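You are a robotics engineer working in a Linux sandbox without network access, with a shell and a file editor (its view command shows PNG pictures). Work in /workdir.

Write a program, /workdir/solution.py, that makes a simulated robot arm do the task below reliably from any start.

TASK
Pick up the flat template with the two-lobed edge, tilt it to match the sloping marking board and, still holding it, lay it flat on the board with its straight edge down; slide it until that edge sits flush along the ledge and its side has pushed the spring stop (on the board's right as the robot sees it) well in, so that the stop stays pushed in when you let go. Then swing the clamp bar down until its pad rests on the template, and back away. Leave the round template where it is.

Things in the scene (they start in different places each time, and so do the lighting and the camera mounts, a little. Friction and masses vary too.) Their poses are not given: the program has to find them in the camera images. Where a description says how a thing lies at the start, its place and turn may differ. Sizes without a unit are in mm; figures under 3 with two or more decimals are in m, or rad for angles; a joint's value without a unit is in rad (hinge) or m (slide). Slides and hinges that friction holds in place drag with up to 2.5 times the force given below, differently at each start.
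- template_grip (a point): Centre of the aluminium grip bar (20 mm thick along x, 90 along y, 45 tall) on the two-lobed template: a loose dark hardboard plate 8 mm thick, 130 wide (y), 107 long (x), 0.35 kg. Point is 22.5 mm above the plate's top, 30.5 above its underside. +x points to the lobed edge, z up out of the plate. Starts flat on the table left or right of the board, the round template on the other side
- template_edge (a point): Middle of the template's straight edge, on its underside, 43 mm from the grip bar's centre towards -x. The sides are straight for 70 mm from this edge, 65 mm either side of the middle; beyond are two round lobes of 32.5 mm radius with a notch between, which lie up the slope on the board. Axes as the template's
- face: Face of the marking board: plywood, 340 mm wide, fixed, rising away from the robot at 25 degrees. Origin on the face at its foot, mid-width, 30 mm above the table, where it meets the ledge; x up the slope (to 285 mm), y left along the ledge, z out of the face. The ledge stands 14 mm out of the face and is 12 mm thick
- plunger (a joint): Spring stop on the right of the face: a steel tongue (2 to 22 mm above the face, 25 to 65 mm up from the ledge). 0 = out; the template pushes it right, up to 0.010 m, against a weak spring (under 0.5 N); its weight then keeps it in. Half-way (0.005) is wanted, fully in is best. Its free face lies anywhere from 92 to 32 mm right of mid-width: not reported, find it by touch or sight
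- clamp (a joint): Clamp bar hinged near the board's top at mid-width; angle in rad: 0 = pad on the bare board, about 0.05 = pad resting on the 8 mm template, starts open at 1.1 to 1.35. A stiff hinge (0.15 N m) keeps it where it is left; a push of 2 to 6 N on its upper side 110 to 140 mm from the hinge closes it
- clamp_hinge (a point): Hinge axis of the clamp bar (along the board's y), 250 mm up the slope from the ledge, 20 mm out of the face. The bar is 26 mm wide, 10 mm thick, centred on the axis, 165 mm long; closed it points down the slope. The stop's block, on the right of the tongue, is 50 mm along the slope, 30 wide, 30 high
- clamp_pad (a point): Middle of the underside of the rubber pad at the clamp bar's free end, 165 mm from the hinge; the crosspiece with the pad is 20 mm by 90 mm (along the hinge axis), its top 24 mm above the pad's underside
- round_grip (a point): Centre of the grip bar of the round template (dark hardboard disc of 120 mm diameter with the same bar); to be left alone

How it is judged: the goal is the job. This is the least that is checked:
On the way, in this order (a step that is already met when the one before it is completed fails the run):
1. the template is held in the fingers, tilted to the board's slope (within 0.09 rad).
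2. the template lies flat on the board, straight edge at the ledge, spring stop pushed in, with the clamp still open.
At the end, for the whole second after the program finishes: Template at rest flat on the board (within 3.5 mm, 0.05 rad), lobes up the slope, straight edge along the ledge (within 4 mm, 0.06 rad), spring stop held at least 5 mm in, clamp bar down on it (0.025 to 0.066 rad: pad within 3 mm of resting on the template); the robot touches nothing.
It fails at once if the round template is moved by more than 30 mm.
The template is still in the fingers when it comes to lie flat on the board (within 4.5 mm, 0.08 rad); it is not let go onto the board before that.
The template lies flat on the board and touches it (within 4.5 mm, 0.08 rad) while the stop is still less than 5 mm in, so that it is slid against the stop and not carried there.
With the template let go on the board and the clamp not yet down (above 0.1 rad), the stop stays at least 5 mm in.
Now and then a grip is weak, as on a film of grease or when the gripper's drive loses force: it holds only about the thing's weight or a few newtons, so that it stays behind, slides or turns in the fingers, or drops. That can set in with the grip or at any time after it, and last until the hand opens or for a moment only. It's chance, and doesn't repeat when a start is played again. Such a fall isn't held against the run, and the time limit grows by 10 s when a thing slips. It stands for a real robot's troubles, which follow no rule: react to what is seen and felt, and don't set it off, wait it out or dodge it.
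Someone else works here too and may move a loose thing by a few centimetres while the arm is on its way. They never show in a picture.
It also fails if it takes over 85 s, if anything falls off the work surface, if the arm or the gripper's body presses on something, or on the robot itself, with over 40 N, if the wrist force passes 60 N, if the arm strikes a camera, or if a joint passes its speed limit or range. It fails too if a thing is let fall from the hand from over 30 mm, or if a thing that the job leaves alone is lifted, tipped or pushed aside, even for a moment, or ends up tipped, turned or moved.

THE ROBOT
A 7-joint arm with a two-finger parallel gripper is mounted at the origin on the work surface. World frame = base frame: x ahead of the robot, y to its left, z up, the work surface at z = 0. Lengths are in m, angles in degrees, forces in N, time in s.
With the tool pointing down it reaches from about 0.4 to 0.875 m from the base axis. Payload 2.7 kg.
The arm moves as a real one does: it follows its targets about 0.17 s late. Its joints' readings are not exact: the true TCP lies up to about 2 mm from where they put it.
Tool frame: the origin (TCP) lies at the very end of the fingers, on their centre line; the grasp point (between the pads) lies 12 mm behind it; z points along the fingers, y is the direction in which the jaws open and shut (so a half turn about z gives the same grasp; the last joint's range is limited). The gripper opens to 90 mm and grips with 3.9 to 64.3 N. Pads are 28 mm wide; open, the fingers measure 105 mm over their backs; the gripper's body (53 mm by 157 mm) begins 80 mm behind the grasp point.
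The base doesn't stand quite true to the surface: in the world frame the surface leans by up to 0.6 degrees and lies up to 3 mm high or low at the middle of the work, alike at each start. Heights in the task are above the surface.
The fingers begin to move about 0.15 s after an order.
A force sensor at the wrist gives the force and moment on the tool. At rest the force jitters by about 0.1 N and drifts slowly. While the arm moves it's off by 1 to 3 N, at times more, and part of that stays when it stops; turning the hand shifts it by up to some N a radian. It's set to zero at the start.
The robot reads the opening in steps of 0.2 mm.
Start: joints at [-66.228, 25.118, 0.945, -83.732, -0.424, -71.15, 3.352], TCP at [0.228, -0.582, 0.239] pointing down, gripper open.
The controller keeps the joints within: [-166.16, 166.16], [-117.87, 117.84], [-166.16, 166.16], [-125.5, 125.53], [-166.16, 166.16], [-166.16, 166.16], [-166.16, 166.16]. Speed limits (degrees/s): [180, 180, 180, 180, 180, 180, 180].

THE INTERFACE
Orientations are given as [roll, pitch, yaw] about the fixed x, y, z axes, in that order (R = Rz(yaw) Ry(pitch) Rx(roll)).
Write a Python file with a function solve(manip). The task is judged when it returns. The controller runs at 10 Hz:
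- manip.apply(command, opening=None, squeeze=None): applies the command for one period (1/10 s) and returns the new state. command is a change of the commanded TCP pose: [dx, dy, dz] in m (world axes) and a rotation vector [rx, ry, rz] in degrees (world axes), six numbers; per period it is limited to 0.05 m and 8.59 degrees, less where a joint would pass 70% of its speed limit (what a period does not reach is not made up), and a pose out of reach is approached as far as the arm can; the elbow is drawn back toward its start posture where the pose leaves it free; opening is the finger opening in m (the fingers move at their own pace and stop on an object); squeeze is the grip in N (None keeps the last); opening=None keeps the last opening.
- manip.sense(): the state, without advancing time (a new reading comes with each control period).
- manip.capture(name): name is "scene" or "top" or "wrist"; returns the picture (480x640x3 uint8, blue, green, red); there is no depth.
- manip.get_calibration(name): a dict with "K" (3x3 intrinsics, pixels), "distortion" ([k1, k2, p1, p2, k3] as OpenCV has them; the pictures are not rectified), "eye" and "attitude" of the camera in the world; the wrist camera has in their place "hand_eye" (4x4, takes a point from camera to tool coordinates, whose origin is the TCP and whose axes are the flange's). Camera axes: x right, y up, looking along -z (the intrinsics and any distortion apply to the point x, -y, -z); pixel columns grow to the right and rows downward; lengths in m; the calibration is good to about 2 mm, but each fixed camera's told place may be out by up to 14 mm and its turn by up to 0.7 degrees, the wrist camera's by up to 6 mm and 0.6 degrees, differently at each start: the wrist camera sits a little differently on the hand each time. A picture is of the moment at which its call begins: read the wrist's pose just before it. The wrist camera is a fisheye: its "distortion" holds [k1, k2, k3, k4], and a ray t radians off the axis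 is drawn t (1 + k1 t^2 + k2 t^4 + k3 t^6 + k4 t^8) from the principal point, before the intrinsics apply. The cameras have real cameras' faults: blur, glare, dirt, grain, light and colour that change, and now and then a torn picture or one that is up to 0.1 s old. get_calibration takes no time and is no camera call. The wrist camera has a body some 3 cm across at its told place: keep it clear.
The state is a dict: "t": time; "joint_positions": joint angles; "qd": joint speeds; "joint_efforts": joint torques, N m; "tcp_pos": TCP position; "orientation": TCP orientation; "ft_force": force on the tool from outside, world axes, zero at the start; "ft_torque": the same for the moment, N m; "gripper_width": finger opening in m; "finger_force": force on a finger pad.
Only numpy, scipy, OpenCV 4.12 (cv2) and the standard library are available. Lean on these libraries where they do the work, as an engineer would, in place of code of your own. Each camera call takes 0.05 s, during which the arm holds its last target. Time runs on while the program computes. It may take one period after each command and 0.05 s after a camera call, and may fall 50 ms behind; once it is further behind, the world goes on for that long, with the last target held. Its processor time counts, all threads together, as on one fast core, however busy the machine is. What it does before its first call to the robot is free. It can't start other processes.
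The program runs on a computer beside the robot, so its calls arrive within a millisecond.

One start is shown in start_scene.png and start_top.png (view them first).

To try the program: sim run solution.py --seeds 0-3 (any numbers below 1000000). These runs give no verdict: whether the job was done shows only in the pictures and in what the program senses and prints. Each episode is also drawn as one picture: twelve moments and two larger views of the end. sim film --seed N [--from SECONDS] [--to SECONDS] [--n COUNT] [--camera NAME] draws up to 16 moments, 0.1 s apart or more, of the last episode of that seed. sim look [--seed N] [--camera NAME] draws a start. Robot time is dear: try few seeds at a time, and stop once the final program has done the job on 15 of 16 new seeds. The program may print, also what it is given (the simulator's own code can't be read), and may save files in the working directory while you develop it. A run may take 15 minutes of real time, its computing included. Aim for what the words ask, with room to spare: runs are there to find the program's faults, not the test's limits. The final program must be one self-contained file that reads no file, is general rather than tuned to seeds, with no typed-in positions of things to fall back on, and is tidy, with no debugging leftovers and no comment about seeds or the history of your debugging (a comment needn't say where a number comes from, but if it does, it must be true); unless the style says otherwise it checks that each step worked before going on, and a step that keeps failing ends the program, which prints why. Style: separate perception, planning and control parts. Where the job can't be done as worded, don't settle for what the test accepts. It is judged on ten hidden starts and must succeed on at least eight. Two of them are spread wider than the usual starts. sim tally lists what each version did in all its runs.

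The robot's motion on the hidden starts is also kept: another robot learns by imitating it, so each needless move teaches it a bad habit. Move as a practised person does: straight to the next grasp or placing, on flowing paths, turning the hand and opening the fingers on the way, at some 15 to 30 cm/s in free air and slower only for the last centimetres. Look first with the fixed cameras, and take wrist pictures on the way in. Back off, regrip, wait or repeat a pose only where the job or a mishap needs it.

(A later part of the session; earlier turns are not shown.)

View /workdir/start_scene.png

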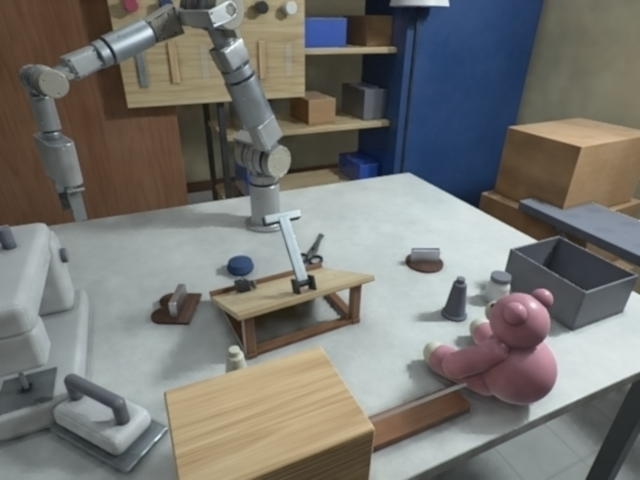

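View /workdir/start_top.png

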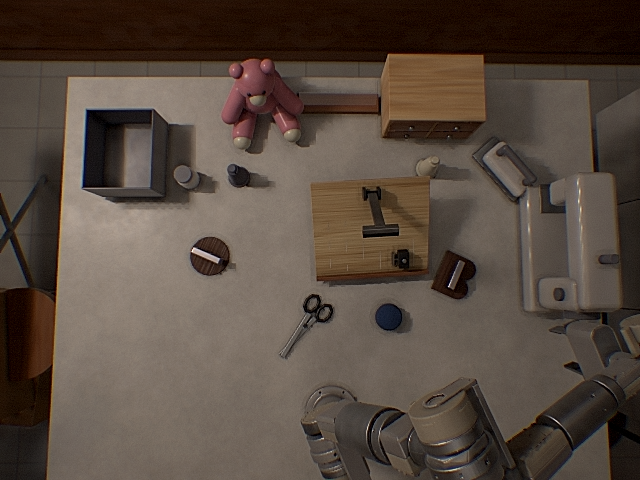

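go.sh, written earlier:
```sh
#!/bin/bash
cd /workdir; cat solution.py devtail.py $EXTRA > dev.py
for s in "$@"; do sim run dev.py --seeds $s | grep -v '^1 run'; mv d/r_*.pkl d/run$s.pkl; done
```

```bash
cd /workdir && sed -n 1,520p solution.py
```

```bash
cd /workdir && sed -n 521,1100p solution.py
```

```bash
cd /workdir && cat go.sh devtail.py summ.py show.py vis.py rp3.py; ls d; sim tally
```

```text
"""Lay the two-lobed template on the marking board, slide it home and clamp it.

Perception fits edge models of the things to the top and wrist pictures, planning turns
their poses into routes for the hand, and control follows the routes and feels for the
face, the ledge, the stop and the clamp's seat.
"""
from collections import deque
from dataclasses import dataclass
from itertools import product

import cv2
import numpy as np
from scipy.optimize import least_squares
from scipy.spatial.transform import Rotation

cv2.setNumThreads(1)

# ---------------------------------------------------------------------------
# Geometry of the things (m, rad) and rigid-body helpers
# ---------------------------------------------------------------------------
# Template frame: middle of the straight edge on the underside, x to the lobes.
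PLATE_THICK, PLATE_HALF, PLATE_SIDE, PLATE_LENGTH = 0.008, 0.065, 0.070, 0.107
LOBE_RADIUS = 0.0325
BAR_X, BAR_HALF_THICK, BAR_HALF_LENGTH, BAR_TOP = 0.043, 0.010, 0.045, 0.053
# Board frame: foot of the face at mid-width, x up the slope, z out of the face.
SLOPE, FOOT_HEIGHT = np.radians(25), 0.030
FACE_LENGTH, FACE_HALF = 0.285, 0.170
LEDGE_THICK, LEDGE_HEIGHT = 0.012, 0.014
HINGE = np.array([0.250, 0.0, 0.020])
CLAMP_LENGTH, CLAMP_HALF_WIDTH, CLAMP_HALF_THICK = 0.165, 0.013, 0.005
CLAMP_SHUT = 0.05
STOP_TRAVEL, BLOCK_HEIGHT = 0.010, 0.030
# Tool frame: origin at the fingertips, z along the fingers, jaws along y.
PAD_DEPTH, FINGER_HALF_WIDTH, FINGER_THICK = 0.012, 0.014, 0.0075
BODY_LOW, BODY_HIGH = np.array([-0.0265, -0.0785, -0.210]), np.array([0.0265, 0.0785, -0.092])

X, Y, Z = np.eye(3)
inv = np.linalg.inv


def pose(position=(0, 0, 0), rotvec=(0, 0, 0)):
    matrix = np.eye(4)
    matrix[:3, :3] = Rotation.from_rotvec(np.asarray(rotvec, float)).as_matrix()
    matrix[:3, 3] = position
    return matrix


def euler_pose(position, degrees):
    return pose(position, Rotation.from_euler("xyz", degrees, degrees=True).as_rotvec())


def transform(matrix, points):
    return np.asarray(points) @ matrix[:3, :3].T + matrix[:3, 3]


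def shifted(matrix, shift):
    return pose(shift) @ matrix


def rotvec_of(matrix):
    return Rotation.from_matrix(matrix[:3, :3]).as_rotvec()


def heading(matrix):
    return np.arctan2(matrix[1, 0], matrix[0, 0])


def difference(a, b):
    """Shift and turn that take pose a to pose b, in a's axes."""
    change = inv(a) @ b
    return np.r_[change[:3, 3], rotvec_of(change)]


def median_pose(poses):
    change = np.median([difference(poses[-1], other) for other in poses], axis=0)
    return poses[-1] @ pose(change[:3], change[3:])


def apart(a, b):
    """Distance between two poses of the template, at the worst of its corners."""
    corners = np.array(list(product((0, PLATE_LENGTH), (-PLATE_HALF, PLATE_HALF), (0,))))
    return np.linalg.norm(transform(a, corners) - transform(b, corners), axis=1).max()


class Mishap(Exception):
    """A step went wrong and can be tried again."""


class Failure(Exception):
    """The job cannot go on."""


FACE_ON_STAND = pose(FOOT_HEIGHT * Z, -SLOPE * Y)
UNDER_BAR = pose(BAR_X * X)
GRASP_POINT = pose((BAR_X, 0, 0.034))


# ---------------------------------------------------------------------------
# Perception
# ---------------------------------------------------------------------------
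# Each kind of edge is sought in its own mix of log blue, green and red, which rises
# from the inside of the thing to the outside whatever the light.
DARK, WOOD, LEDGE, STEEL, SHINY = range(5)
CUE_MIXES = np.array([[1 / 3, 1 / 3, 1 / 3],    # DARK: the hardboard on anything else
                      [1.3, 0.0, -1.3],         # WOOD: the warm board on the grey table
                      [0.0, 2.2, -1.8],         # LEDGE: the reddish ledge on the plywood
                      [-0.8, 0.4, 0.9]])        # STEEL: grey or black metal on the plywood
# SHINY edges (the grip bar) use the first mix and may be lighter on either side.


@dataclass
class Shape:
    """Sample points on a thing's edges, and the boxes of it that can hide them."""
    points: np.ndarray      # (n, 3)
    faces: np.ndarray       # (n, 2, 3) normals of the two faces that meet at each point
    cues: np.ndarray        # (n,) kind of edge
    boxes: list             # (frame, low corner, high corner)

    def __add__(self, other):
        return Shape(np.vstack([self.points, other.points]), np.vstack([self.faces, other.faces]),
                     np.r_[self.cues, other.cues], self.boxes + other.boxes)

    def moved(self, matrix):
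        return Shape(transform(matrix, self.points), self.faces @ matrix[:3, :3].T, self.cues,
                     [(matrix @ frame, low, high) for frame, low, high in self.boxes])


def edge(points, face_a, face_b, cue):
    faces = np.stack([np.broadcast_to(f, points.shape) for f in (face_a, face_b)], axis=1)
    return Shape(points, faces, np.full(len(points), cue), [])


def spaced(start, end, step):
    count = max(2, round(np.linalg.norm(np.subtract(end, start)) / step))
    return np.linspace(start, end, 2 * count + 1)[1::2]


def join(shapes):
    return sum(shapes[1:], shapes[0])


def box(low, high, step, cue, top_only=False):
    corners = np.array([low, high], float)
    parts = []
    for along, a, b in ((0, 1, 2), (1, 0, 2), (2, 0, 1)):
        for i, j in ((0, 0), (0, 1), (1, 0), (1, 1)):
            if top_only and (along == 2 or j == 0):
                continue
            ends = corners.copy()
            ends[:, a], ends[:, b] = corners[i, a], corners[j, b]
            parts.append(edge(spaced(*ends, step), (2 * i - 1) * np.eye(3)[a], (2 * j - 1) * np.eye(3)[b], cue))
    shape = join(parts)
    shape.boxes = [(np.eye(4), corners[0], corners[1])]
    return shape


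def lobed_template():
    outline = [(spaced((0, -PLATE_HALF, 0), (0, PLATE_HALF, 0), 0.007), -X)]
    for side in (-1, 1):
        angles = side * np.radians(np.linspace(-65, 85, 15))
        normals = np.column_stack([np.cos(angles), np.sin(angles), 0 * angles])
        outline += [(spaced((0, side * PLATE_HALF, 0), (PLATE_SIDE, side * PLATE_HALF, 0), 0.007), side * Y),
                    (LOBE_RADIUS * (normals + side * Y - X) + PLATE_LENGTH * X, normals)]
    plate = [edge(points + height * Z, normals, face, DARK)
             for points, normals in outline for height, face in ((0, -Z), (PLATE_THICK, Z))]
    shape = join(plate) + box((BAR_X - BAR_HALF_THICK, -BAR_HALF_LENGTH, PLATE_THICK),
                              (BAR_X + BAR_HALF_THICK, BAR_HALF_LENGTH, BAR_TOP), 0.012, SHINY, True)
    shape.boxes.append((np.eye(4), np.array([0, -PLATE_HALF, 0]), np.array([PLATE_SIDE, PLATE_HALF, PLATE_THICK])))
    return shape


def marking_board():
    top_left, top_right = (FACE_LENGTH, FACE_HALF, 0), (FACE_LENGTH, -FACE_HALF, 0)
    ledge = box((-LEDGE_THICK, -FACE_HALF, 0), (0, FACE_HALF, LEDGE_HEIGHT), 0.012, WOOD)
    ledge.cues[ledge.points[:, 0] > -1e-6] = LEDGE
    return join([edge(spaced(top_left, top_right, 0.014), Z, X, WOOD),
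                 edge(spaced((0, FACE_HALF, 0), top_left, 0.010), Z, Y, WOOD),
                 edge(spaced((0, -FACE_HALF, 0), top_right, 0.010), Z, -Y, WOOD), ledge])


TEMPLATE = lobed_template()
CENTRED_TEMPLATE = TEMPLATE.moved(inv(UNDER_BAR))
ALL_ROUND = np.radians(np.arange(0, 360, 8))
BOARD = marking_board().moved(FACE_ON_STAND)
SLAB = (FACE_ON_STAND, np.array([-LEDGE_THICK, -FACE_HALF, -0.012]), np.array([FACE_LENGTH, FACE_HALF, 0]))
# The stop's y is counted from the tongue's free face, with the tongue out.
STOP = (box((0.020, -0.048, 0), (0.070, -0.018, BLOCK_HEIGHT), 0.006, STEEL)
        + box((0.025, -0.005, 0.002), (0.065, 0, 0.022), 0.008, STEEL))
CLAMP = (box((-CLAMP_LENGTH + 0.010, -CLAMP_HALF_WIDTH, -CLAMP_HALF_THICK),
             (-0.020, CLAMP_HALF_WIDTH, CLAMP_HALF_THICK), 0.015, STEEL)
         + box((-CLAMP_LENGTH - 0.010, -0.045, -0.020), (-CLAMP_LENGTH + 0.010, 0.045, 0.004), 0.007, STEEL))

class View:
    """One picture with the camera that took it."""

    def __init__(self, image, calibration, tool=None):
        self.matrix, self.distortion = calibration["K"], calibration["distortion"]
        self.fisheye = "hand_eye" in calibration
        camera = (tool @ calibration["hand_eye"] if self.fisheye
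                  else euler_pose(calibration["eye"], calibration["attitude"]))
        self.eye = camera[:3, 3]
        self.from_world = inv(camera @ pose(rotvec=np.pi * X))
        self.hiding = []
        levels = cv2.log(cv2.GaussianBlur(image.astype(np.float32), (0, 0), 0.8) + 12)
        self.image = cv2.transform(levels, CUE_MIXES)

    def project(self, points):
        local = transform(self.from_world, points).reshape(-1, 1, 3)
        local[..., 2] = np.maximum(local[..., 2], 0.01)
        lens = cv2.fisheye if self.fisheye else cv2
        return lens.projectPoints(local, np.zeros(3), np.zeros(3), self.matrix, self.distortion)[0][:, 0]

    def sample(self, pixels):
        return cv2.remap(self.image, pixels.astype(np.float32), None, cv2.INTER_LINEAR,
                         borderMode=cv2.BORDER_REPLICATE)

    def blocked(self, points, boxes):
        """Which points have one of the boxes between them and the camera."""
        hidden = np.zeros(len(points), bool)
        for frame, low, high in boxes:
            to_box = inv(frame)
            start = transform(to_box, points)
            ray = transform(to_box, self.eye) - start + 1e-12
            hits = np.stack([(low - start) / ray, (high - start) / ray])
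            hidden |= np.maximum(hits.min(0).max(1), 0) + 0.002 < np.minimum(hits.max(0).min(1), 1)
        return hidden

    def edges(self, shape):
        """The edge points of a placed shape that show: index, pixel and outward unit normal."""
        sight = self.eye - shape.points
        facing = np.einsum("nfk,nk->nf", shape.faces, sight) > 0
        shows = np.where(shape.cues == SHINY, facing.any(1), facing.sum(1) == 1)
        index = np.flatnonzero(shows & ~self.blocked(shape.points, shape.boxes + self.hiding))
        if len(index) == 0:
            return index, np.zeros((0, 2)), np.zeros((0, 2))
        points, faces = shape.points[index], shape.faces[index]
        across = np.cross(np.cross(faces[:, 0], faces[:, 1]), sight[index])
        across *= np.sign(np.sum(across * faces.sum(1), axis=1))[:, None]
        pixels, along, out = self.project(np.vstack([
            points, points + 0.001 * np.cross(faces[:, 0], faces[:, 1]), points + 0.001 * across])).reshape(3, -1, 2)
        normals = (along - pixels) @ np.array([[0, 1], [-1, 0]])
        normals *= np.sign(np.sum(normals * (out - pixels), axis=1))[:, None]
        normals /= np.linalg.norm(normals, axis=1, keepdims=True) + 1e-12
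        inside = np.all((pixels > 4) & (pixels < np.array(self.image.shape[1::-1]) - 5), axis=1)
        return index[inside], pixels[inside], normals[inside]

    def contrast(self, pixels, normals, cues, offsets):
        """Evidence from 0 to 1 for an edge at each offset (pixels) along each normal."""
        centres = pixels[:, None] + offsets[None, :, None] * normals[:, None]
        normal = normals[:, None]
        tangent = 1.5 * normal[..., ::-1] * (1, -1)
        step = sum(self.sample(centres + normal + k * tangent) - self.sample(centres - normal + k * tangent)
                   for k in (-1, 0, 1)) / 3
        step = step[np.arange(len(cues)), :, cues % SHINY]
        strength = np.where(cues[:, None] == SHINY, np.abs(step), np.maximum(step, 0))
        return strength / (strength + 0.15)


def search(view, shape, plane, low, high, turns, keep, cell=0.004):
    """The best few poses of a shape that stands on a plane, within a rectangle of it."""
    margin = np.linalg.norm(shape.points[:, :2], axis=1).max() + cell
    origin = np.asarray(low) - margin
    size = np.ceil((np.subtract(high, low) + 2 * margin) / cell).astype(int) + 2
    span = np.ceil(np.subtract(high, low) / cell).astype(int)
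    tangents = np.cross(shape.faces[:, 0], shape.faces[:, 1])
    use = (shape.faces[:, :, 2].max(1) > 0.5) & (np.abs(tangents[:, 2]) < 0.7)
    points, cues = shape.points[use], shape.cues[use]
    outward = np.cross(tangents[use], Z)
    outward *= np.sign(np.sum(outward * shape.faces[use].sum(1), axis=1))[:, None]
    bearings = np.arctan2(outward[:, 1], outward[:, 0])
    layers = np.round(points[:, 2] / 0.025).astype(int)
    maps = {}
    for layer in set(layers):
        flat = rectified(view, plane @ pose((*origin, points[layers == layer, 2].mean())), size, cell)
        for cue in set(cues[layers == layer]):
            maps[layer, cue] = edge_maps(flat[..., cue % SHINY], cue == SHINY)
    scores = np.zeros((len(turns), *span), np.float32)
    for score, turn in zip(scores, turns):
        cells = np.round((transform(pose(rotvec=turn * Z), points)[:, :2] + margin) / cell).astype(int)
        bins = np.round((bearings + turn) / (np.pi / 8)).astype(int) % 16
        for (i, j), layer, cue, direction in zip(cells, layers, cues, bins):
            score += maps[layer, cue][direction][i:i + span[0], j:j + span[1]]
    found = []
    for _ in range(keep):
        k, i, j = np.unravel_index(scores.argmax(), scores.shape)
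        found.append(plane @ pose((low[0] + i * cell, low[1] + j * cell, 0), turns[k] * Z))
        alike = np.cos(turns - turns[k]) > np.cos(0.4)
        scores[alike, max(i - 4, 0):i + 5, max(j - 4, 0):j + 5] = -1
    return found


def rectified(view, corner, size, cell):
    """The picture as it falls on a plane, rows along the plane's x and columns along its y."""
    coarse = (size + 7) // 8 + 1
    grid = (np.indices((*coarse, 1)).reshape(3, -1).T * 8 + (3.5, 3.5, 0)) * cell
    pixels = view.project(transform(corner, grid)).reshape(*coarse, 2).astype(np.float32)
    fine = view.sample(cv2.resize(pixels, None, fx=16, fy=16))
    return cv2.resize(fine, None, fx=0.5, fy=0.5, interpolation=cv2.INTER_AREA)[:size[0], :size[1]]


def edge_maps(flat, either_sign):
    """Evidence for an edge in each of 16 directions, spread over the neighbouring cells."""
    dx, dy = cv2.Sobel(flat, -1, 0, 1, scale=0.25), cv2.Sobel(flat, -1, 1, 0, scale=0.25)
    norm = 1 / (cv2.magnitude(dx, dy) + 0.15)
    maps = []
    for angle in np.arange(16) * np.pi / 8:
        along = (float(np.cos(angle)) * dx + float(np.sin(angle)) * dy) * norm
        evidence = np.square(along if either_sign else np.maximum(along, 0))
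        maps.append(evidence + cv2.dilate(evidence, np.ones((3, 3))))
    return maps


@dataclass
class Fit:
    pose: np.ndarray
    support: float      # share of the edge points in view that lie on an edge of the picture
    count: int          # edge points in view
    strength: float = 0.0   # mean evidence for an edge at these points


def refine(view, shape, start, freedom, reaches=(6, 4, 3, 2)):
    """Fit a shape to the picture's edges. freedom: allowed spread of its x, y, z and three turns."""
    freedom = np.asarray(freedom, float)
    free = np.flatnonzero(freedom)

    def placed(values):
        change = np.zeros(6)
        change[free] = values * freedom[free]
        return start @ pose(change[:3], change[3:])

    values = np.zeros(len(free))
    for reach in reaches:
        index, pixels, normals = view.edges(shape.moved(placed(values)))
        if len(index) < 12:
            return Fit(start, 0.0, len(index))
        offsets = np.arange(-reach, reach + 0.1, 0.25)
        evidence = view.contrast(pixels, normals, shape.cues[index], offsets)
        best = np.argmax(evidence * (1 - 0.15 * (offsets / reach) ** 2), axis=1)
        weights = evidence[np.arange(len(best)), best]
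        targets = pixels + offsets[best, None] * normals

        def residuals(trial):
            misses = np.sum((view.project(transform(placed(trial), shape.points[index])) - targets) * normals, axis=1)
            return np.r_[misses * weights, 0.5 * trial]

        values = least_squares(residuals, values, loss="cauchy", f_scale=0.15 * reach, max_nfev=4).x
    index, pixels, normals = view.edges(shape.moved(placed(values)))
    if len(index) < 12:
        return Fit(start, 0.0, len(index))
    offsets = np.arange(-4, 4.1, 0.5)
    evidence = view.contrast(pixels, normals, shape.cues[index], offsets)
    near = evidence[:, np.abs(offsets) <= 1].max(1)
    on_edge = (near > 0.3) & (near >= 0.93 * evidence.max(1))
    return Fit(placed(values), on_edge.mean(), len(index), near.mean())


def on_table(board):
    """The board stands on the table: any height in its fit is an error in the camera's place."""
    return shifted(board, -board[2, 3] * Z)


def best_fit(view, shape, starts, freedom, reaches):
    return max((refine(view, shape, start, freedom, reaches) for start in starts), key=lambda fit: fit.support)


def best_value(view, shape_at, values):
    """The value at which a shape with one unknown agrees best with the picture."""
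    def agreement(value):
        shape = shape_at(value)
        index, pixels, normals = view.edges(shape)
        return view.contrast(pixels, normals, shape.cues[index], np.zeros(1)).mean()
    return max(values, key=agreement)


@dataclass
class Scene:
    """What is believed about the things. The board's pose is that of its stand on the table."""
    board: np.ndarray
    template: np.ndarray
    stop_y: float = 0.0
    clamp_angle: float = 0.0

    @property
    def face(self):
        return self.board @ FACE_ON_STAND

    @property
    def home_y(self):
        """The template's y on the face when the stop is fully in."""
        return self.stop_y - STOP_TRAVEL + PLATE_HALF

    def stop(self, y=None):
        return STOP.moved(self.face @ pose((self.stop_y if y is None else y) * Y))

    def clamp(self, angle=None):
        return CLAMP.moved(self.face @ pose(HINGE, (self.clamp_angle if angle is None else angle) * Y))


class Eyes:
    """Finds the things with the top camera and keeps track of them with the wrist camera."""

    def __init__(self, manip):
        self.manip = manip
        self.calibration = {name: manip.get_calibration(name) for name in ("top", "wrist")}
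        self.told_mount = self.calibration["wrist"]["hand_eye"]
        self.mount_errors = []
        self.board_fixes = deque(maxlen=3)

    @property
    def mount(self):
        return self.calibration["wrist"]["hand_eye"]

    def top_view(self):
        return View(self.manip.capture("top"), self.calibration["top"])

    def wrist_view(self):
        state = self.manip.sense()
        tool = euler_pose(state["tcp_pos"], state["orientation"])
        view = View(self.manip.capture("wrist"), self.calibration["wrist"], tool)
        view.hiding = [(tool, BODY_LOW, BODY_HIGH)]
        for side in (-1, 1):
            middle = side * (state["gripper_width"] / 2 + 0.010)
            view.hiding.append((tool @ pose(middle * Y), np.array([-FINGER_HALF_WIDTH, -0.010, BODY_HIGH[2]]),
                                np.array([FINGER_HALF_WIDTH, 0.010, 0])))
        return view

    def survey(self):
        for _ in range(4):
            view = self.top_view()
            starts = search(view, BOARD, np.eye(4), (0.30, -0.35), (0.75, 0.35),
                            np.radians(np.arange(-36, 37, 3)), 3, 0.005)
            board = best_fit(view, BOARD, starts, (0.02, 0.02, 0.003, 0, 0, 0.1), (6, 4, 3, 2))
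            view.hiding = [(board.pose @ SLAB[0], *SLAB[1:])]
            starts = search(view, TEMPLATE, np.eye(4), (0.20, -0.65), (0.90, 0.65), ALL_ROUND, 6)
            template = best_fit(view, TEMPLATE, starts, (0.02, 0.02, 0, 0, 0, 0.2), (3, 2, 2))
            if board.support > 0.7 and template.support > 0.8 and template.count > 40:
                scene = Scene(board.pose, template.pose)
                scene.stop_y = best_value(view, scene.stop, np.arange(-0.098, -0.026, 0.001))
                scene.clamp_angle = best_value(view, scene.clamp, np.arange(1.04, 1.42, 0.02))
                scene.board = on_table(scene.board)
                return scene
        raise Failure("the top camera does not show the board and the two-lobed template")

    def update_board(self, view, scene, template):
        """Correct the board's pose from a wrist picture."""
        hand = view.hiding
        view.hiding = hand + TEMPLATE.moved(template).boxes + scene.clamp().boxes
        shape = BOARD + scene.stop().moved(inv(scene.board))
        starts = [scene.board] + search(view, shape, scene.board, (-0.035, -0.035), (0.035, 0.035),
                                        np.zeros(1), 1, 0.005)
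        fits = [refine(view, shape, start, (0.01, 0.01, 0.005, 0, 0, 0.02), (6, 4, 2)) for start in starts]
        fit = max(fits, key=lambda fit: fit.strength)
        view.hiding = hand
        if fit.support > 0.5 and fit.count > 45:
            self.board_fixes.append(on_table(fit.pose))
            scene.board = median_pose(self.board_fixes)

    @staticmethod
    def template_near(view, expected):
        """The resting template, within a few centimetres of where it is expected, or None."""
        starts = search(view, CENTRED_TEMPLATE, expected @ UNDER_BAR, (-0.08, -0.08), (0.08, 0.08),
                        np.radians(np.arange(-40, 41, 8)), 2)
        fit = best_fit(view, CENTRED_TEMPLATE, starts, (0.02, 0.02, 0, 0, 0, 0.2), (6, 4, 3, 2))
        return fit.pose @ inv(UNDER_BAR) if fit.support > 0.55 and fit.count > 45 else None

    def template_held(self, view, tool, grip):
        """How the template has slid along, slid down and swivelled since it was gripped, or None."""
        centre = tool @ inv(grip) @ GRASP_POINT
        shape, freedom = TEMPLATE.moved(inv(GRASP_POINT)), (0.005, 0.01, 0.01, 0.1, 0, 0.01)
        fit = refine(view, shape, centre, freedom, (8, 5, 3, 2))
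        if fit.support < 0.45:
            starts = [centre @ pose((0, along, -down), swivel * X)
                      for along, down, swivel in product((-0.015, 0, 0.015), (0, 0.018), (-0.3, 0, 0.3))]
            rough = best_fit(view, shape, starts, freedom, (8,))
            other = refine(view, shape, rough.pose, freedom, (8, 5, 3, 2))
            fit = other if other.support > fit.support + 0.1 else fit
        if fit.support < 0.45 or fit.count < 30:
            return None
        # The jaws centre the bar, so any offset seen across them is the camera's own.
        offset = transform(inv(tool), fit.pose[:3, 3])[1]
        self.mount_errors.append(offset + self.told_mount[1, 3] - self.mount[1, 3])
        self.calibration["wrist"]["hand_eye"] = pose(-np.median(self.mount_errors) * Y) @ self.told_mount
        return difference(centre, fit.pose)[1:4]

    def slide_in_fingers(self, expected):
        """How far along its grip bar the template lies from where the hand should have it."""
        fit = refine(self.wrist_view(), TEMPLATE, expected, (0.002, 0.01, 0, 0, 0, 0), (14, 8, 4, 2))
        return difference(expected, fit.pose)[1] if fit.support > 0.4 else 0.0

    def has_moved(self, expected):
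        """Whether the template is clearly seen somewhere else on its plane."""
        fit = refine(self.wrist_view(), TEMPLATE, expected, (0.005, 0.01, 0, 0, 0, 0.02), (14, 8, 4, 2))
        return fit.support > 0.5 and apart(fit.pose, expected) > 0.007

    def template_fallen(self, scene, around):
        """The template near a point after a mishap: flat on the table or the face, or else askew."""
        level = [pose((*around[:2], 0)), scene.face @ pose(transform(inv(scene.face), around) * (1, 1, 0))]
        askew = [pose((*around[:2], 0.04), 0.45 * np.array([np.cos(turn), np.sin(turn), 0]))
                 for turn in np.arange(8) * np.pi / 4]
        flat, loose = (0.02, 0.02, 0, 0, 0, 0.2), (0.02, 0.02, 0.02, 0.2, 0.2, 0.2)
        wrist = self.wrist_view()
        lying = self.best_on_planes(wrist, scene, level, flat)
        if lying.support < 0.8:
            tipped = self.best_on_planes(wrist, scene, level + askew, loose)
            if tipped.support > max(lying.support + 0.12, 0.65):
                return tipped.pose
        if lying.support > 0.6:
            return lying.pose
        lying = self.best_on_planes(self.top_view(), scene, level, flat)
        return lying.pose if lying.support > 0.85 else None

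    @staticmethod
    def best_on_planes(view, scene, planes, freedom):
        hand = view.hiding
        view.hiding = hand + [(scene.face, *SLAB[1:])] + scene.clamp().boxes + scene.stop().boxes
        best = Fit(scene.template, 0.0, 0)
        for plane in planes:
            for start in search(view, CENTRED_TEMPLATE, plane, (-0.17, -0.17), (0.17, 0.17), ALL_ROUND, 3):
                fit = refine(view, CENTRED_TEMPLATE, start, freedom, (8, 5, 3, 2))
                if fit.count > 55 and fit.support > best.support:
```

```text
                    best = Fit(fit.pose @ inv(UNDER_BAR), fit.support, fit.count)
        view.hiding = hand
        return best


# ---------------------------------------------------------------------------
# Planning
# ---------------------------------------------------------------------------
# A route is a list of (tool pose, speed). It is followed in hand coordinates:
# x, y, z, the fingers' tilt from the vertical about x and y, and the turn about them.
FREE_SPEED, NEAR_SPEED, CREEP_SPEED, TURN_SPEED = 0.28, 0.12, 0.004, np.radians(75)
LANDING_GAP = (0.009, 0.012)    # room left to the ledge and to the stop's tongue
PUSH_RADIUS = 0.125
# The arm, as fitted to its joint readings: the folded elbow keeps the wrist from
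# coming closer than this to the shoulder, and swings aside as it gets there.
WRIST_BEHIND_TCP, SHOULDER_HEIGHT, SHOULDER_OFFSET = 0.332, 0.259, 0.071
FOLDED_REACH, EASY_REACH = 0.405, 0.435
POINTING_DOWN = pose(rotvec=np.pi * X)


def hand_coordinates(tool):
    """The turn is counted so that the last joint stays within half a turn of its middle."""
    axis = np.cross(tool[:3, 2], Z)
    tilt = axis / np.sinc(np.arccos(np.clip(-tool[2, 2], -1, 1)) / np.pi)
    bearing = np.arctan2(tool[1, 3], tool[0, 3])
    turn = heading(pose(rotvec=-tilt) @ tool)
    return np.r_[tool[:3, 3], tilt[:2], bearing + (turn - bearing + np.pi) % (2 * np.pi) - np.pi]


def tool_pose(hand):
    return pose(hand[:3], (hand[3], hand[4], 0)) @ pose(rotvec=hand[5] * Z) @ POINTING_DOWN


def make_grip(side, lean):
    """Tool pose in the template's frame: jaws across the bar, the hand leaning along it."""
    return GRASP_POINT @ pose(rotvec=lean * X) @ pose(-PAD_DEPTH * Z, side * np.pi / 2 * Z) @ POINTING_DOWN


def slipped_grip(grip, along, down, swivel):
    """The grip after a slip. Falls and swivels within the camera's accuracy are left out."""
    slip = pose((0, along, down * (down < -0.006)), swivel * (abs(swivel) > 0.07) * X)
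    return GRASP_POINT @ inv(slip) @ inv(GRASP_POINT) @ grip


def approach_route(scene, grip, start):
    """From the start pose to the grasp, passing in front of the open clamp."""
    grasp = scene.template @ grip
    up = scene.template[:3, 2]
    here, there = (transform(inv(scene.board), p[:3, 3]) for p in (start, grasp))
    above = shifted(grasp, np.clip(np.linalg.norm(there - here), 0.06, 0.11) * up)
    route = [(above, FREE_SPEED), (shifted(grasp, 0.05 * up), NEAR_SPEED), (grasp, NEAR_SPEED)]
    if here[1] * there[1] < 0 and abs(here[1]) > FACE_HALF:
        via = transform(scene.board, (-0.05, 0.10 * np.sign(there[1]), max(here[2], 0.22)))
        first, second = (np.linalg.norm(via - p[:3, 3]) for p in (start, above))
        share = min(first / (first + second) + 0.1, 1)
        hand = (1 - share) * hand_coordinates(start) + share * hand_coordinates(above)
        route.insert(0, (tool_pose(np.r_[via, hand[3:]]), FREE_SPEED))
    return route


def carry_route(scene, grip, start, slack):
    """From the template's start pose until it touches the face, beside the stop.

    It crosses the board in front of the open clamp, short of the full tilt by `slack`.
    """
    face = scene.face
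    landing = np.array([LANDING_GAP[0], scene.stop_y + LANDING_GAP[1] + PLATE_HALF, 0])
    x, y, z = transform(inv(scene.board), transform(start, BAR_X * X))
    square = abs(heading(inv(face) @ start)) < 0.2
    clearance = 0.025 + (0 if y > landing[1] + (-0.008 if square else 0.02) else BLOCK_HEIGHT)

    def crossing(at_y):
        place = (0.002 - 0.10 * slack, at_y, clearance + PLATE_LENGTH * np.sin(slack))
        return face @ pose(place, slack * Y)

    if abs(y) < FACE_HALF and z > FOOT_HEIGHT:
        lowest = transform(inv(face) @ start, TEMPLATE.points)[:, 2].min()
        stations = [shifted(start, max(clearance - lowest, 0.01) * face[:3, 2])]
    else:
        beside = abs(y) < FACE_HALF + 0.11
        height = FOOT_HEIGHT + np.tan(SLOPE) * np.clip(x + 0.08, 0.03, 0.26) + 0.025 if beside else 0.06
        stations = [shifted(start, max(height - z, 0.02) * Z)]
        if abs(y) > FACE_HALF:
            stations.append(crossing(np.sign(y) * min(abs(y) - 0.02, FACE_HALF + 0.07)))
    route = [(station @ grip, 0.2) for station in stations] + [(crossing(landing[1]) @ grip, 0.17)]
    descent = ((0.015, 0.08), (0.006, 0.02), (-0.016, CREEP_SPEED))
    return route + [(face @ pose(landing + gap * Z) @ grip, speed) for gap, speed in descent]


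def clamp_hand(scene, angle, turn):
    """The upright hand with its closed fingertips on the clamp bar's upper side."""
    lift = CLAMP_HALF_THICK + FINGER_THICK * abs(np.sin(angle - SLOPE))
    tip = transform(scene.face @ pose(HINGE, angle * Y), (-PUSH_RADIUS, 0, lift))
    return tool_pose(np.r_[tip, 0, 0, turn])


def clamp_route(scene, start):
    """Off the grip bar, up and over the clamp's free end, and round with the bar until it is down."""
    turn = heading(scene.board) + np.pi / 2 * np.sign(hand_coordinates(start)[5] - heading(scene.board))
    bar = transform(inv(scene.board), scene.clamp().points)
    front, top = bar[:, 0].min(), bar[:, 2].max()
    y = transform(inv(scene.board), start[:3, 3])[1]
    over = ((front - BODY_HIGH[1] - 0.028, y / 2, top + BODY_HIGH[2] + 0.015),
            (front - 0.025, 0, top + 0.030), (front + 0.045, 0, top + 0.030))
    route = [(shifted(start, 0.035 * scene.face[:3, 2]), 0.15)]
    route += [(tool_pose(np.r_[transform(scene.board, point), 0, 0, turn]), 0.22) for point in over]
    return route + swing_route(scene, scene.clamp_angle, turn)


def swing_route(scene, angle, turn):
    """From clear above the bar, which stands at the given angle, until past its seat."""
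    swing = [(clamp_hand(scene, a, turn), 0.16) for a in np.linspace(angle + 0.18, CLAMP_SHUT + 0.16, 10)]
    return swing + [(clamp_hand(scene, CLAMP_SHUT + 0.09, turn), 0.06),
                    (clamp_hand(scene, CLAMP_SHUT + 0.045, turn), 0.02),
                    (clamp_hand(scene, CLAMP_SHUT - 0.08, turn), CREEP_SPEED)]


def box_distance(points, frame, low, high):
    local = transform(inv(frame), points)
    outside = np.maximum(low - local, local - high)
    return np.linalg.norm(np.maximum(outside, 0), axis=1) + np.minimum(outside.max(1), 0)


def route_risk(scene, camera, poses):
    """How far a series of poses comes too near the board, the clamp or the arm's limits."""
    ends = np.array([hand_coordinates(p) for p in poses])
    hands = np.vstack([np.linspace(a, b, 4, endpoint=False) for a, b in zip(ends, ends[1:])])
    tools = [tool_pose(hand) for hand in hands]
    clamp = scene.clamp().points[::3]
    corners = np.array(list(product(*zip(BODY_LOW, BODY_HIGH))))
    room = np.inf
    for tool in tools:
        lens = transform(tool, camera)
        board = box_distance(np.vstack([lens, transform(tool, corners)]), scene.face, *SLAB[1:])
        room = min(room, box_distance(clamp, tool, BODY_LOW, BODY_HIGH).min(), board[1:].min(),
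                   min(board[0], np.linalg.norm(clamp - lens, axis=1).min()) - 0.025)
    wrists = np.array([transform(tool, -WRIST_BEHIND_TCP * Z) for tool in tools])
    reach = np.hypot(np.hypot(wrists[:, 0], wrists[:, 1]) + SHOULDER_OFFSET, wrists[:, 2] - SHOULDER_HEIGHT).min()
    last_joint = np.abs(np.arctan2(ends[:, 1], ends[:, 0]) - ends[:, 5]).max()
    return (max(0.015 - room, 0) / 0.003 + (max(EASY_REACH - reach, 0) / (EASY_REACH - FOLDED_REACH) * 2) ** 2
            + max(last_joint - np.radians(145), 0) / np.radians(3))


def choose_grip(scene, camera, start):
    """The grip and the crossing tilt that give the safest route with the least turning and leaning."""
    options = []
    for side, lean, slack in product((-1, 1), np.radians((0, -10, 10, -20, 20)), np.radians((0, 10))):
        grip = make_grip(side, lean)
        turns = [hand_coordinates(p)[5] for p in (start, scene.template @ grip, scene.face @ grip)]
        # With side -1 the camera faces the stop, and the last joint has more room.
        effort = 0.5 * np.abs(np.diff(turns)).sum() + 0.2 * side + 4 * abs(lean) + 2 * slack
        options.append((effort, slack, grip))
    best_cost, best = np.inf, None
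    for effort, slack, grip in sorted(options, key=lambda option: option[0]):
        if effort < best_cost:
            route = approach_route(scene, grip, start) + carry_route(scene, grip, scene.template, slack)
            cost = effort + route_risk(scene, camera, [start] + [tool for tool, _ in route])
            if cost < best_cost:
                best_cost, best = cost, (grip, slack)
    return best


# ---------------------------------------------------------------------------
# Control
# ---------------------------------------------------------------------------
PERIOD, LAG = 0.1, 0.2
OPENING, RELEASE_OPENING = 0.068, 0.046
# At touch-down a light grip lets the template settle flat and limits the contact force.
SQUEEZE, SLIDING_SQUEEZE, LIGHT_SQUEEZE = 30.0, 22.0, 12.0
BUMP_FORCE = 25.0
# Sliding, along the face's x, y and z. On feeling a contact the target goes back by what it has
# run on meanwhile; after that it yields each period (m/N) so as to lean on it with a small force.
RUN_ON = np.array([0.0012, 0.0018, 0.0008])
LEAN_FORCE = np.array([2.5, 2.0, 5.0])
YIELD = np.array([6e-5, 10e-5, 3e-5])
MOST_ADVANCE, MOST_YIELD = np.array([0.0002, 0.0002, 0.0002]), np.array([0.0005, 0.0008, 0.0004])
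SHIFT_LIMIT = np.array([0.012, 0.012, 0.012, 0.03, 0.03, 0.05])     # route correction per period


class Arm:
    """Moves the hand along routes and keeps the recent forces."""

    def __init__(self, manip):
        self.manip = manip
        self.state = manip.sense()
        self.target = hand_coordinates(self.tool)
        self.targets = deque([(self.state["t"], self.target)], maxlen=8)
        self.forces = deque([self.force], maxlen=10)
        self.opening, self.squeeze = OPENING, SQUEEZE

    @property
    def tool(self):
        return euler_pose(self.state["tcp_pos"], self.state["orientation"])

    @property
    def force(self):
        return np.asarray(self.state["ft_force"])

    @property
    def holding(self):
        return self.opening == 0 and abs(self.state["gripper_width"] - 2 * BAR_HALF_THICK) < 0.005

    def resting_force(self):
        """The force reading of a moment ago, before any contact that is just setting in."""
        return np.median(list(self.forces)[:7], axis=0)

    def step(self, target):
        old, new = tool_pose(self.target), tool_pose(target)
        command = np.r_[new[:3, 3] - old[:3, 3], np.degrees(rotvec_of(new @ inv(old)))]
        self.state = self.manip.apply(command, self.opening, self.squeeze)
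        self.target = target
        self.targets.append((self.state["t"], target))
        self.forces.append(self.force)
        self.allow_for_shortfall()

    def allow_for_shortfall(self):
        """The controller drops motion that it cannot make: move the remembered target to match."""
        times, targets = (np.array(column) for column in zip(*self.targets))
        due = np.array([np.interp(times[-1] - LAG, times, column) for column in targets.T])
        miss = hand_coordinates(self.tool) - due
        shift = np.zeros(6)
        for part, allowed in ((slice(0, 3), 0.0025), (slice(3, 6), 0.007)):
            allowed += 0.8 * np.linalg.norm(np.diff(targets[-5:, part], axis=0), axis=1).max()
            size = np.linalg.norm(miss[part])
            if size > allowed:
                shift[part] = miss[part] * (1 - allowed / size)
        self.target = self.target + shift
        self.targets = deque([(t, target + shift) for t, target in self.targets], maxlen=8)

    def follow(self, route, goal=None, may_finish=lambda: True):
        """Follow a route, yielding in each period how many legs lie beyond the present one.

        A point runs along the straight legs and the hand is sent to the mean of its last few
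        places, which rounds the corners. The route shifts so as to end at goal(), and its last
        leg is only taken while may_finish().
        """
        ends = [hand_coordinates(tool) for tool, _ in route]
        point, leg, shift = self.target, 0, np.zeros(6)
        trail = deque([point] * 4, maxlen=4)
        while True:
            last = len(route) - (1 if may_finish() else 2)
            leg, time_left = min(leg, last), PERIOD
            while time_left > 0:
                way = ends[leg] - point
                needed = max(np.linalg.norm(way[:3]) / route[leg][1], np.linalg.norm(way[3:]) / TURN_SPEED)
                point = ends[leg] if needed <= time_left else point + way * time_left / needed
                time_left -= needed
                if leg == last:
                    break
                leg += time_left > 0
            if goal:
                change = hand_coordinates(goal()) - ends[-1] - shift
                change[5] = (change[5] + np.pi) % (2 * np.pi) - np.pi
                shift = shift + np.clip(change, -SHIFT_LIMIT, SHIFT_LIMIT)
            trail.append(point + shift)
            self.step(np.mean(trail, axis=0))
            push = self.force - self.resting_force()
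            if np.linalg.norm(push) > BUMP_FORCE and push @ (trail[-1] - trail[0])[:3] < 0:
                self.give_way(push)
                raise Mishap("the hand bumped into something")
            yield len(route) - 1 - leg
            arrived = leg == last and time_left >= 0 and np.ptp(trail, axis=0).max() < 0.002
            if arrived and last == len(route) - 1:
                return

    def move(self, route):
        for _ in self.follow(route):
            pass

    def give_way(self, push):
        self.step(hand_coordinates(shifted(self.tool, 0.008 * push / np.linalg.norm(push))))
        self.wait(lambda: False, 4)

    def wait(self, done, periods):
        for _ in range(periods):
            self.step(self.target)
            if done():
                return True
        return False

    def open(self, width):
        self.opening = width
        self.wait(lambda: self.state["gripper_width"] > min(width - 0.004, 0.032), 10)

    def close(self, squeeze):
        self.opening, self.squeeze = 0, squeeze
        self.wait(lambda: self.state["finger_force"] > 0.5 * squeeze or self.state["gripper_width"] < 0.01, 10)
        if not self.holding:
            self.open(OPENING)
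            raise Mishap("the fingers did not close on the grip bar")


class Job:
    """The steps of the task, each with its check."""

    def __init__(self, manip):
        self.arm, self.eyes = Arm(manip), Eyes(manip)
        self.scene = self.eyes.survey()
        self.planned_grip = self.grip = None    # tool pose in the template's frame
        self.slack = 0.0
        self.slips = deque(maxlen=3)
        self.last_look = -np.inf

    def run(self):
        self.retry("seat the template", self.seat_template, 5)
        self.retry("close the clamp", self.close_clamp, 2)
        self.arm.move([(shifted(self.arm.tool, 0.10 * self.scene.face[:3, 2]), 0.22)])

    def retry(self, aim, step, tries):
        for attempt in range(tries):
            try:
                return step(attempt)
            except Mishap as mishap:
                print(f"{self.arm.state['t']:.1f} s: {mishap}")
        raise Failure(f"could not {aim} in {tries} tries")

    def seat_template(self, attempt):
        if not self.arm.holding:
            if attempt:
                self.find_again()
            self.pick()
        self.lay_down()
        self.retry("slide the template home", self.slide_home, 3)
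        self.release()

    def held_template(self):
        return self.arm.tool @ inv(self.grip)

    def time_to_look(self):
        due = self.arm.state["t"] - self.last_look > 0.3
        if due:
            self.last_look = self.arm.state["t"]
        return due

    def find_again(self):
        """Open the hand and rise until the template is in view."""
        arm, scene = self.arm, self.scene
        arm.opening = OPENING
        around = transform(scene.template, BAR_X * X)
        for rise in (0.055, 0.06, 0.06):
            arm.move([(shifted(arm.tool, rise * scene.face[:3, 2]), 0.2)])
            arm.wait(lambda: False, 2)
            found = self.eyes.template_fallen(scene, around)
            if found is not None:
                scene.template = found
                return
        raise Failure("the template is not to be seen lying with its grip bar up")

    def pick(self):
        """Go to the grip bar, following it with the wrist camera, and close the fingers on it."""
        arm, eyes, scene = self.arm, self.eyes, self.scene
        self.planned_grip, self.slack = choose_grip(scene, eyes.mount[:3, 3], arm.tool)
        self.grip = self.planned_grip
        self.slips.clear()
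        arm.opening = OPENING
        sightings, sure, waited = deque(maxlen=2), False, 0
        route = approach_route(scene, self.grip, arm.tool)
        for legs_left in arm.follow(route, lambda: scene.template @ self.grip, lambda: sure):
            distance = np.linalg.norm(difference(scene.template @ self.grip, arm.tool)[:3])
            if distance < 0.24 and (distance > 0.06 or not sure) and self.time_to_look():
                view = eyes.wrist_view()
                seen = eyes.template_near(view, scene.template)
                if seen is not None:
                    sure = any(apart(seen, earlier) < 0.008 for earlier in sightings)
                    sightings.append(seen)
                    scene.template = seen
                eyes.update_board(view, scene, scene.template)
            waited += legs_left <= 1 and not sure
            if waited > 20:
                raise Mishap("the wrist camera does not show the template where it was")
        arm.close(SQUEEZE)

    def lay_down(self):
        """Carry the template to the board, tilting it on the way, and lower it until it touches."""
        arm, eyes, scene = self.arm, self.eyes, self.scene
        route = carry_route(scene, self.grip, self.held_template(), self.slack)
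        end = inv(scene.board) @ route[-1][0] @ inv(self.grip)
        self.last_look = arm.state["t"] + 0.1
        for legs_left in arm.follow(route, lambda: scene.board @ end @ self.grip):
            if not arm.holding:
                raise Mishap("the template slipped out of the fingers")
            scene.template = self.held_template()
            if legs_left <= 1:
                arm.squeeze = LIGHT_SQUEEZE
                if (arm.force - arm.resting_force()) @ scene.face[:3, 2] > (6 if legs_left else 2.5):
                    return
            if difference(scene.face, scene.template)[2] > 0.008 or legs_left > 2:
                if self.time_to_look():
                    view = eyes.wrist_view()
                    slip = eyes.template_held(view, arm.tool, self.planned_grip)
                    if slip is not None:
                        self.slips.append(slip)
                        self.grip = slipped_grip(self.planned_grip, *np.median(self.slips, axis=0))
                    eyes.update_board(view, scene, self.held_template())
        raise Mishap("the template did not touch the board")

    def slide_home(self, attempt):
        """Slide the template down to the ledge and along it until the stop is felt to bottom.

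        The stop's end is springy and would throw the template back, so the push is eased off again.
        """
        arm, scene = self.arm, self.scene
        if attempt:
            self.regrip()
        axes, rest, start = scene.face[:3, :3], arm.resting_force(), arm.target
        felt = np.zeros(3, bool)        # the ledge, the stop's end and the face
        slides = deque([0, 0], maxlen=2)
        for _ in range(80):
            scene.template = self.held_template()
            gap = difference(scene.face, tool_pose(arm.target) @ inv(self.grip))[:2] - (0, scene.home_y)
            push = (arm.force - rest) @ axes
            if felt.all() and push[1] < 4:
                # The ledge, now felt, places the board better than the pictures did.
                scene.board = scene.board @ pose(difference(scene.face, scene.template)[0] / np.cos(SLOPE) * X)
                return
            if min(np.abs(slides)) > 0.006:
                scene.template = scene.template @ pose(slides[-1] * Y)
                raise Mishap("the fingers slid along the grip bar")
            if not arm.holding or min(gap) < -0.020 or np.linalg.norm(push) > 40:
                break
            friction = 0.5 * (max(push[2], 0) + felt[0] * max(push[0], 0))
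            feeling = np.array([push[0] > 3 + friction, push[1] > 5 + friction and gap[1] < 0.008, True])
            seeking = -PERIOD * np.r_[np.clip(2.0 * gap, 0.009, 0.025), 0] * (0.4 if push[2] > 12 else 1)
            step = np.where(felt, np.clip(YIELD * (push - LEAN_FORCE), -MOST_ADVANCE, MOST_YIELD), seeking)
            step = np.where(feeling & ~felt, RUN_ON, step)
            if (start - arm.target)[:3] @ axes[:, 2] > 0.004:
                step[2] = max(step[2], 0)
            felt |= feeling
            if gap[1] < 0.008 and push[2] < 10:
                arm.squeeze = SLIDING_SQUEEZE
            arm.step(arm.target + np.r_[axes @ step, 0, 0, 0])
            if gap[1] < -0.003 and not felt[1] and self.time_to_look():
                slides.append(self.eyes.slide_in_fingers(self.held_template()))
        raise Mishap("the template did not come to rest against the ledge and the stop")

    def regrip(self):
        """With the template lying on the face, open the hand and take the middle of the bar again."""
        arm, scene = self.arm, self.scene
        arm.open(RELEASE_OPENING)
        self.grip = self.planned_grip
        place = difference(scene.face, scene.template)
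        arm.move([(scene.face @ pose(place[:3], place[5] * Z) @ self.grip, 0.08)])
        arm.close(LIGHT_SQUEEZE)

    def release(self):
        """Let go, and look whether the template has left the place where it was felt to be home."""
        self.arm.open(RELEASE_OPENING)
        if all(self.eyes.has_moved(self.scene.template) for _ in range(2)):
            raise Mishap("the template did not stay against the ledge and the stop")

    def close_clamp(self, attempt):
        """Push the clamp bar round until its pad is felt to land on the template."""
        arm, scene = self.arm, self.scene
        if attempt:
            route = swing_route(scene, max(self.fingertip_angle(), CLAMP_SHUT), arm.target[5])
        else:
            route = clamp_route(scene, arm.tool)
        for legs_left in arm.follow(route):
            if legs_left < len(route) - 2:
                arm.opening, arm.squeeze = 0, LIGHT_SQUEEZE
            if legs_left == 0 and (arm.force - arm.resting_force()) @ scene.face[:3, 2] > 4:
                if abs(self.fingertip_angle() - CLAMP_SHUT) < 0.07:
                    return
                raise Mishap("the clamp bar stopped short of the template")
        raise Mishap("the clamp's pad was not felt to land")

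    def fingertip_angle(self):
        """The angle of a clamp bar that touches the fingertips."""
        x, _, z = transform(inv(self.scene.face), self.arm.tool[:3, 3]) - HINGE
        return np.arctan2(z, -x) - (CLAMP_HALF_THICK + FINGER_THICK * np.sin(SLOPE)) / PUSH_RADIUS


def solve(manip):
    try:
        Job(manip).run()
    except Failure as failure:
        print(f"Stopped: {failure}")
```

```text
#!/bin/bash
cd /workdir; cat solution.py devtail.py $EXTRA > dev.py
for s in "$@"; do sim run dev.py --seeds $s | grep -v '^1 run'; mv d/r_*.pkl d/run$s.pkl; done


# ---- dev logging ----
import pickle, copy, time, sys as _sys
_solve=solve
class Spy:
    def __init__(s,m): s.m=m; s.LOG=[]; s.PIC=[]; s.job=None
    def sense(s): return s.m.sense()
    def get_calibration(s,n): return s.m.get_calibration(n)
    def tag(s):
        f=_sys._getframe(2); n=''
        while f:
            if f.f_code.co_name in('pick','lay_down','slide_home','close_clamp','back_away','find_again','check_seated','survey','seat_template','release') and not n: n=f.f_code.co_name
            if f.f_code.co_name=='run': s.job=f.f_locals['self']
            f=f.f_back
        return n
    def snap(s):
        j=s.job
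        return None if j is None else dict(board=j.scene.board,template=j.scene.template,stop=j.scene.stop_y,clamp=j.scene.clamp_angle,grip=j.grip,target=j.arm.target,slack=j.slack)
    def apply(s,c,o=None,q=None):
        tag=s.tag(); st=s.m.apply(c,o,q); s.LOG.append((tag,np.array(c),st,s.snap())); return st
    def capture(s,n):
        tag=s.tag(); st=s.m.sense(); im=s.m.capture(n); s.PIC.append((tag,n,st,im,s.snap())); return im
def solve(m):
    s=Spy(m); cal={n:m.get_calibration(n) for n in('top','wrist')}
    try: _solve(s)
    finally: pickle.dump(dict(LOG=s.LOG,PIC=s.PIC[:55],cal=cal),open('/workdir/d/r_%d.pkl'%int(time.time()*1000),'wb'))
from vis import *
for k in sys.argv[1:]:
    D,m,e=load(k); L=D['LOG']
    try:
        sl=[l for l in L if l[0]=='slide_home']; l0=[l for l in L if l[0]=='lay_down'][-1]; sc=scene_of(sl[-1][3]); F=sc.face
        pl=lambda l:difference(F,euler_pose(l[2]['tcp_pos'],l[2]['orientation'])@inv(l[3]['grip']))[:3]*1e3-(0,sc.home_y*1e3,0)
        rest=np.median([l[2]['ft_force'] for l in [l for l in L if l[0]=='lay_down'][-10:-3]],0)
        N=np.array([(l[2]['ft_force']-rest)@F[:3,:3] for l in sl]); cl=[l for l in L if l[0]=='close_clamp']
        J=np.array([l[2]['joint_positions'] for l in L]); g=[l for l in L if l[0]=='pick'][-1][3]
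        print(k,'board',sc.board[:2,3]*1e3,'grip',np.degrees(hand_coordinates(g['grip'])[3:]).round(),round(np.degrees(g['slack'])),'touch',pl(l0),'end',pl(sl[-1]),'maxF',N.max(0),'contact %.0f%%'%(100*np.mean(N[:,2]>1.5)),'clamp',transform(inv(F),cl[-1][2]['tcp_pos'])[2].round(4)*1e3,'J3,7',np.abs(J).max(0)[[2,6]].round(),'t',[round([l for l in L if l[0]==t][-1][2]['t'],1) for t in('pick','lay_down','slide_home','close_clamp')])
    except Exception as x: print(k,'--',repr(x))
from solution import *
import pickle,sys
np.set_printoptions(suppress=True,linewidth=220,precision=1)
D=pickle.load(open(f'd/run{sys.argv[1]}.pkl','rb')); a,b=float(sys.argv[2]),float(sys.argv[3]); ev=int(sys.argv[4]) if len(sys.argv)>4 else 1
for tag,c,s,n in D['LOG'][::ev]:
    if not a<=s['t']<=b: continue
    F=n['board']@FACE_ON_STAND; R=F[:3,:3]; T=euler_pose(s['tcp_pos'],s['orientation'])
    d=difference(F,T@inv(n['grip'])) if tag in('lay_down','slide_home','seat_template') else difference(n['template']@n['grip'],T) if tag=='pick' else np.r_[transform(inv(F),s['tcp_pos']),0,0,0]
    print(tag[:5],'%.2f'%s['t'],'cmd',c[:3]@R*1000,'pos',d[:3]*1000,np.degrees(d[3:]).round(),'F',s['ft_force']@R,'w %.1f'%(s['gripper_width']*1000),s['joint_positions'].round()[[2,3,4,6]])
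from solution import *
import pickle,sys
from t1 import draw
np.set_printoptions(suppress=True,linewidth=220,precision=1)
class M:
    def __init__(s,D): s.D=D
    def capture(s,n): return s.p[3]
    def sense(s): return s.p[2]
    def get_calibration(s,n): return s.D['cal'][n]
def load(k):
    D=pickle.load(open(f'd/run{k}.pkl','rb')); m=M(D); return D,m,Eyes(m)
def scene_of(n): return Scene(n['board'].copy(),n['template'].copy(),n['stop'],n['clamp'])
def bright(im):
    g=np.clip(np.log(.45)/np.log(max(im[:300].mean(),5)/255),0.4,1); return (255*(im/255)**g).astype(np.uint8)
def tile(out,w=4):
    while len(out)%w: out.append(out[0]*0)
    cv2.imwrite('d/a.png',np.vstack([np.hstack(out[k:k+w]) for k in range(0,len(out),w)]))
if __name__=='__main__':
    out=[]
    for spec in sys.argv[1:]:
        k,ts=spec.split(':'); D,m,e=load(k); P=[p for p in D['PIC'] if p[1]=='wrist']
        for t in ts.split(','):
            p=m.p=min(P,key=lambda p:abs(p[2]['t']-float(t))); v=e.wrist_view()
            n=next((l[3] for l in D['LOG'] if l[2]['t']>p[2]['t']+.01),D['LOG'][-1][3]); sc=scene_of(n)
            T=euler_pose(p[2]['tcp_pos'],p[2]['orientation']); tp=T@inv(n['grip']) if p[0] in('lay_down','slide_home') else sc.template
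            im=bright(p[3]); draw(im,v,BOARD,sc.board,(0,255,0)); draw(im,v,TEMPLATE,tp,(0,0,255)); draw(im,v,sc.stop()+sc.clamp(.05 if p[0]=='back_away' else None),np.eye(4),(255,255,0))
            im=im[:360,70:550].copy(); cv2.putText(im,f"{k} {p[0]} {p[2]['t']:.1f}",(5,350),0,.6,(0,255,255),2); out.append(im)
    tile(out)
import sys,importlib,types,numpy as np
from multiprocessing import Pool
src=open('solution.py').read()
def mk(mods):
    s=src
    for a,b in mods:
        assert a in s,a
        s=s.replace(a,b)
    return s
base=[("(0.01, 0.01, 0, 0, 0, 0.02), (6, 4, 2))","(0.01, 0.01, 0.005, 0, 0, 0.02), (6, 4, 2))"),("fit = best_fit(view, shape, starts, (0.01, 0.01, 0.005, 0, 0, 0.02), (6, 4, 2))","fit=max((refine(view,shape,st,(0.01, 0.01, 0.005, 0, 0, 0.02), (6, 4, 2)) for st in starts),key=lambda f:f.strength); fit.pose[2,3]=0")]
c30=[("fit.count > 50","fit.count > 30")]
sat=[("strength / (strength + 0.15)","strength / (strength + 0.3)"),("near > 0.3","near > 0.18"),("+ 0.15)\n    maps","+ 0.3)\n    maps")]
wide=[("tangent = 1.5 * normal[..., ::-1] * (1, -1)","tangent = 1.5 * normal[..., ::-1] * (1, -1); normal=normal*1.6")]
off=[("0.8) + 12)","0.8) + 25)")]
led=[("[-0.8, 2.1, -1.1]","[-0.4, 2.2, -1.8]")]
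led2=[("[-0.8, 2.1, -1.1]","[0.0, 2.2, -1.8]")]
wood=[("[1.3, 0.0, -1.3]","[0.8, 0.6, -1.4]")]
V=dict(base=base,c30=base+c30,sat=base+c30+sat,wide=base+c30+wide,off=base+c30+off,led=base+c30+led,led2=base+c30+led2,wood=base+c30+wood,ledwood=base+c30+led+wood,all=base+c30+led+wood+sat,allw=base+c30+led+wood+wide)
def run(name):
    mod=types.ModuleType('solution'); sys.modules['solution']=mod; exec(mk(V[name]),mod.__dict__)
    for n in('vis','rp'): sys.modules.pop(n,None)
    import rp
    fin=[];wor=[];yy=[]
    for k in sys.argv[1:]:
        tr,_=rp.replay(k,mod.Eyes.update_board); D,m,e=rp.load(k); F=[l for l in D['LOG'] if l[0]=='slide_home'][0][3]['board']
        ys=np.array([mod.transform(mod.inv(F),p[2]['tcp_pos'])[1] if p[0]=='lay_down' else 1 for p in D['PIC'][1:len(tr)+1]])
        x=tr[np.abs(ys)<0.2,0]; wor.append(x[np.abs(x).argmax()]); fin.append(tr[-1,0]); yy.append(tr[-1,1])
    return f'{name:8s} fin {np.round(fin)} worst {np.round(wor)} y {np.round(yy)}'
with Pool(4) as p: print('\n'.join(p.map(run,list(V),1)))
a.png
ex.pkl
ex1.pkl
run0.pkl
run1.pkl
run10.pkl
run1007.pkl
run1013.pkl
run11.pkl
run12.pkl
run13.pkl
run14.pkl
run15.pkl
run16.pkl
run17.pkl
run18.pkl
run19.pkl
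run2.pkl
run3.pkl
run4.pkl
run5.pkl
run6.pkl
run7.pkl
run8.pkl
run9.pkl
s0.pkl
s1.pkl
s10.pkl
s11.pkl
s12.pkl
s13.pkl
s14.pkl
s15.pkl
s2.pkl
s3.pkl
s4.pkl
s5.pkl
s6.pkl
s7.pkl
s8.pkl
s9.pkl
version 1, probe.py: 1 runs, on seeds 0; peak wrist force 0 N, highest fall 0 mm, largest shift of a thing to be left alone 0 mm
version 2, probe.py: 16 runs, on seeds 0-15; peak wrist force 0 N, highest fall 0 mm, largest shift of a thing to be left alone 0 mm
version 3, ex1.py: 1 runs, on seeds 1; peak wrist force 61 N, highest fall 0 mm, largest shift of a thing to be left alone 0 mm
version 4, ex1.py: 1 runs, on seeds 1; peak wrist force 13 N, highest fall 0 mm, largest shift of a thing to be left alone 0 mm
version 5, dev.py: 1 runs, on seeds 1; peak wrist force 30 N, highest fall 0 mm, largest shift of a thing to be left alone 0 mm
version 6, dev.py: 6 runs, on seeds 0,2,6,9,11,15; peak wrist force 24 N, highest fall 0 mm, largest shift of a thing to be left alone 0 mm
version 7, dev.py: 4 runs, on seeds 3,6,11-12; peak wrist force 30 N, highest fall 0 mm, largest shift of a thing to be left alone 0 mm
version 8, dev.py: 6 runs, on seeds 4-5,7-8,10,13; peak wrist force 30 N, highest fall 1 mm, largest shift of a thing to be left alone 0 mm
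version 9, dev.py: 1 runs, on seeds 5; peak wrist force 30 N, highest fall 0 mm, largest shift of a thing to be left alone 0 mm
version 10, dev.py: 2 runs, on seeds 7,13; peak wrist force 27 N, highest fall 0 mm, largest shift of a thing to be left alone 0 mm
version 11, dev.py: 4 runs, on seeds 4-5,7,13; peak wrist force 25 N, highest fall 0 mm, largest shift of a thing to be left alone 0 mm
version 12, dev.py: 7 runs, on seeds 5,11,14,16-19; peak wrist force 34 N, highest fall 0 mm, largest shift of a thing to be left alone 0 mm
The program as it stands hasn't run.
```

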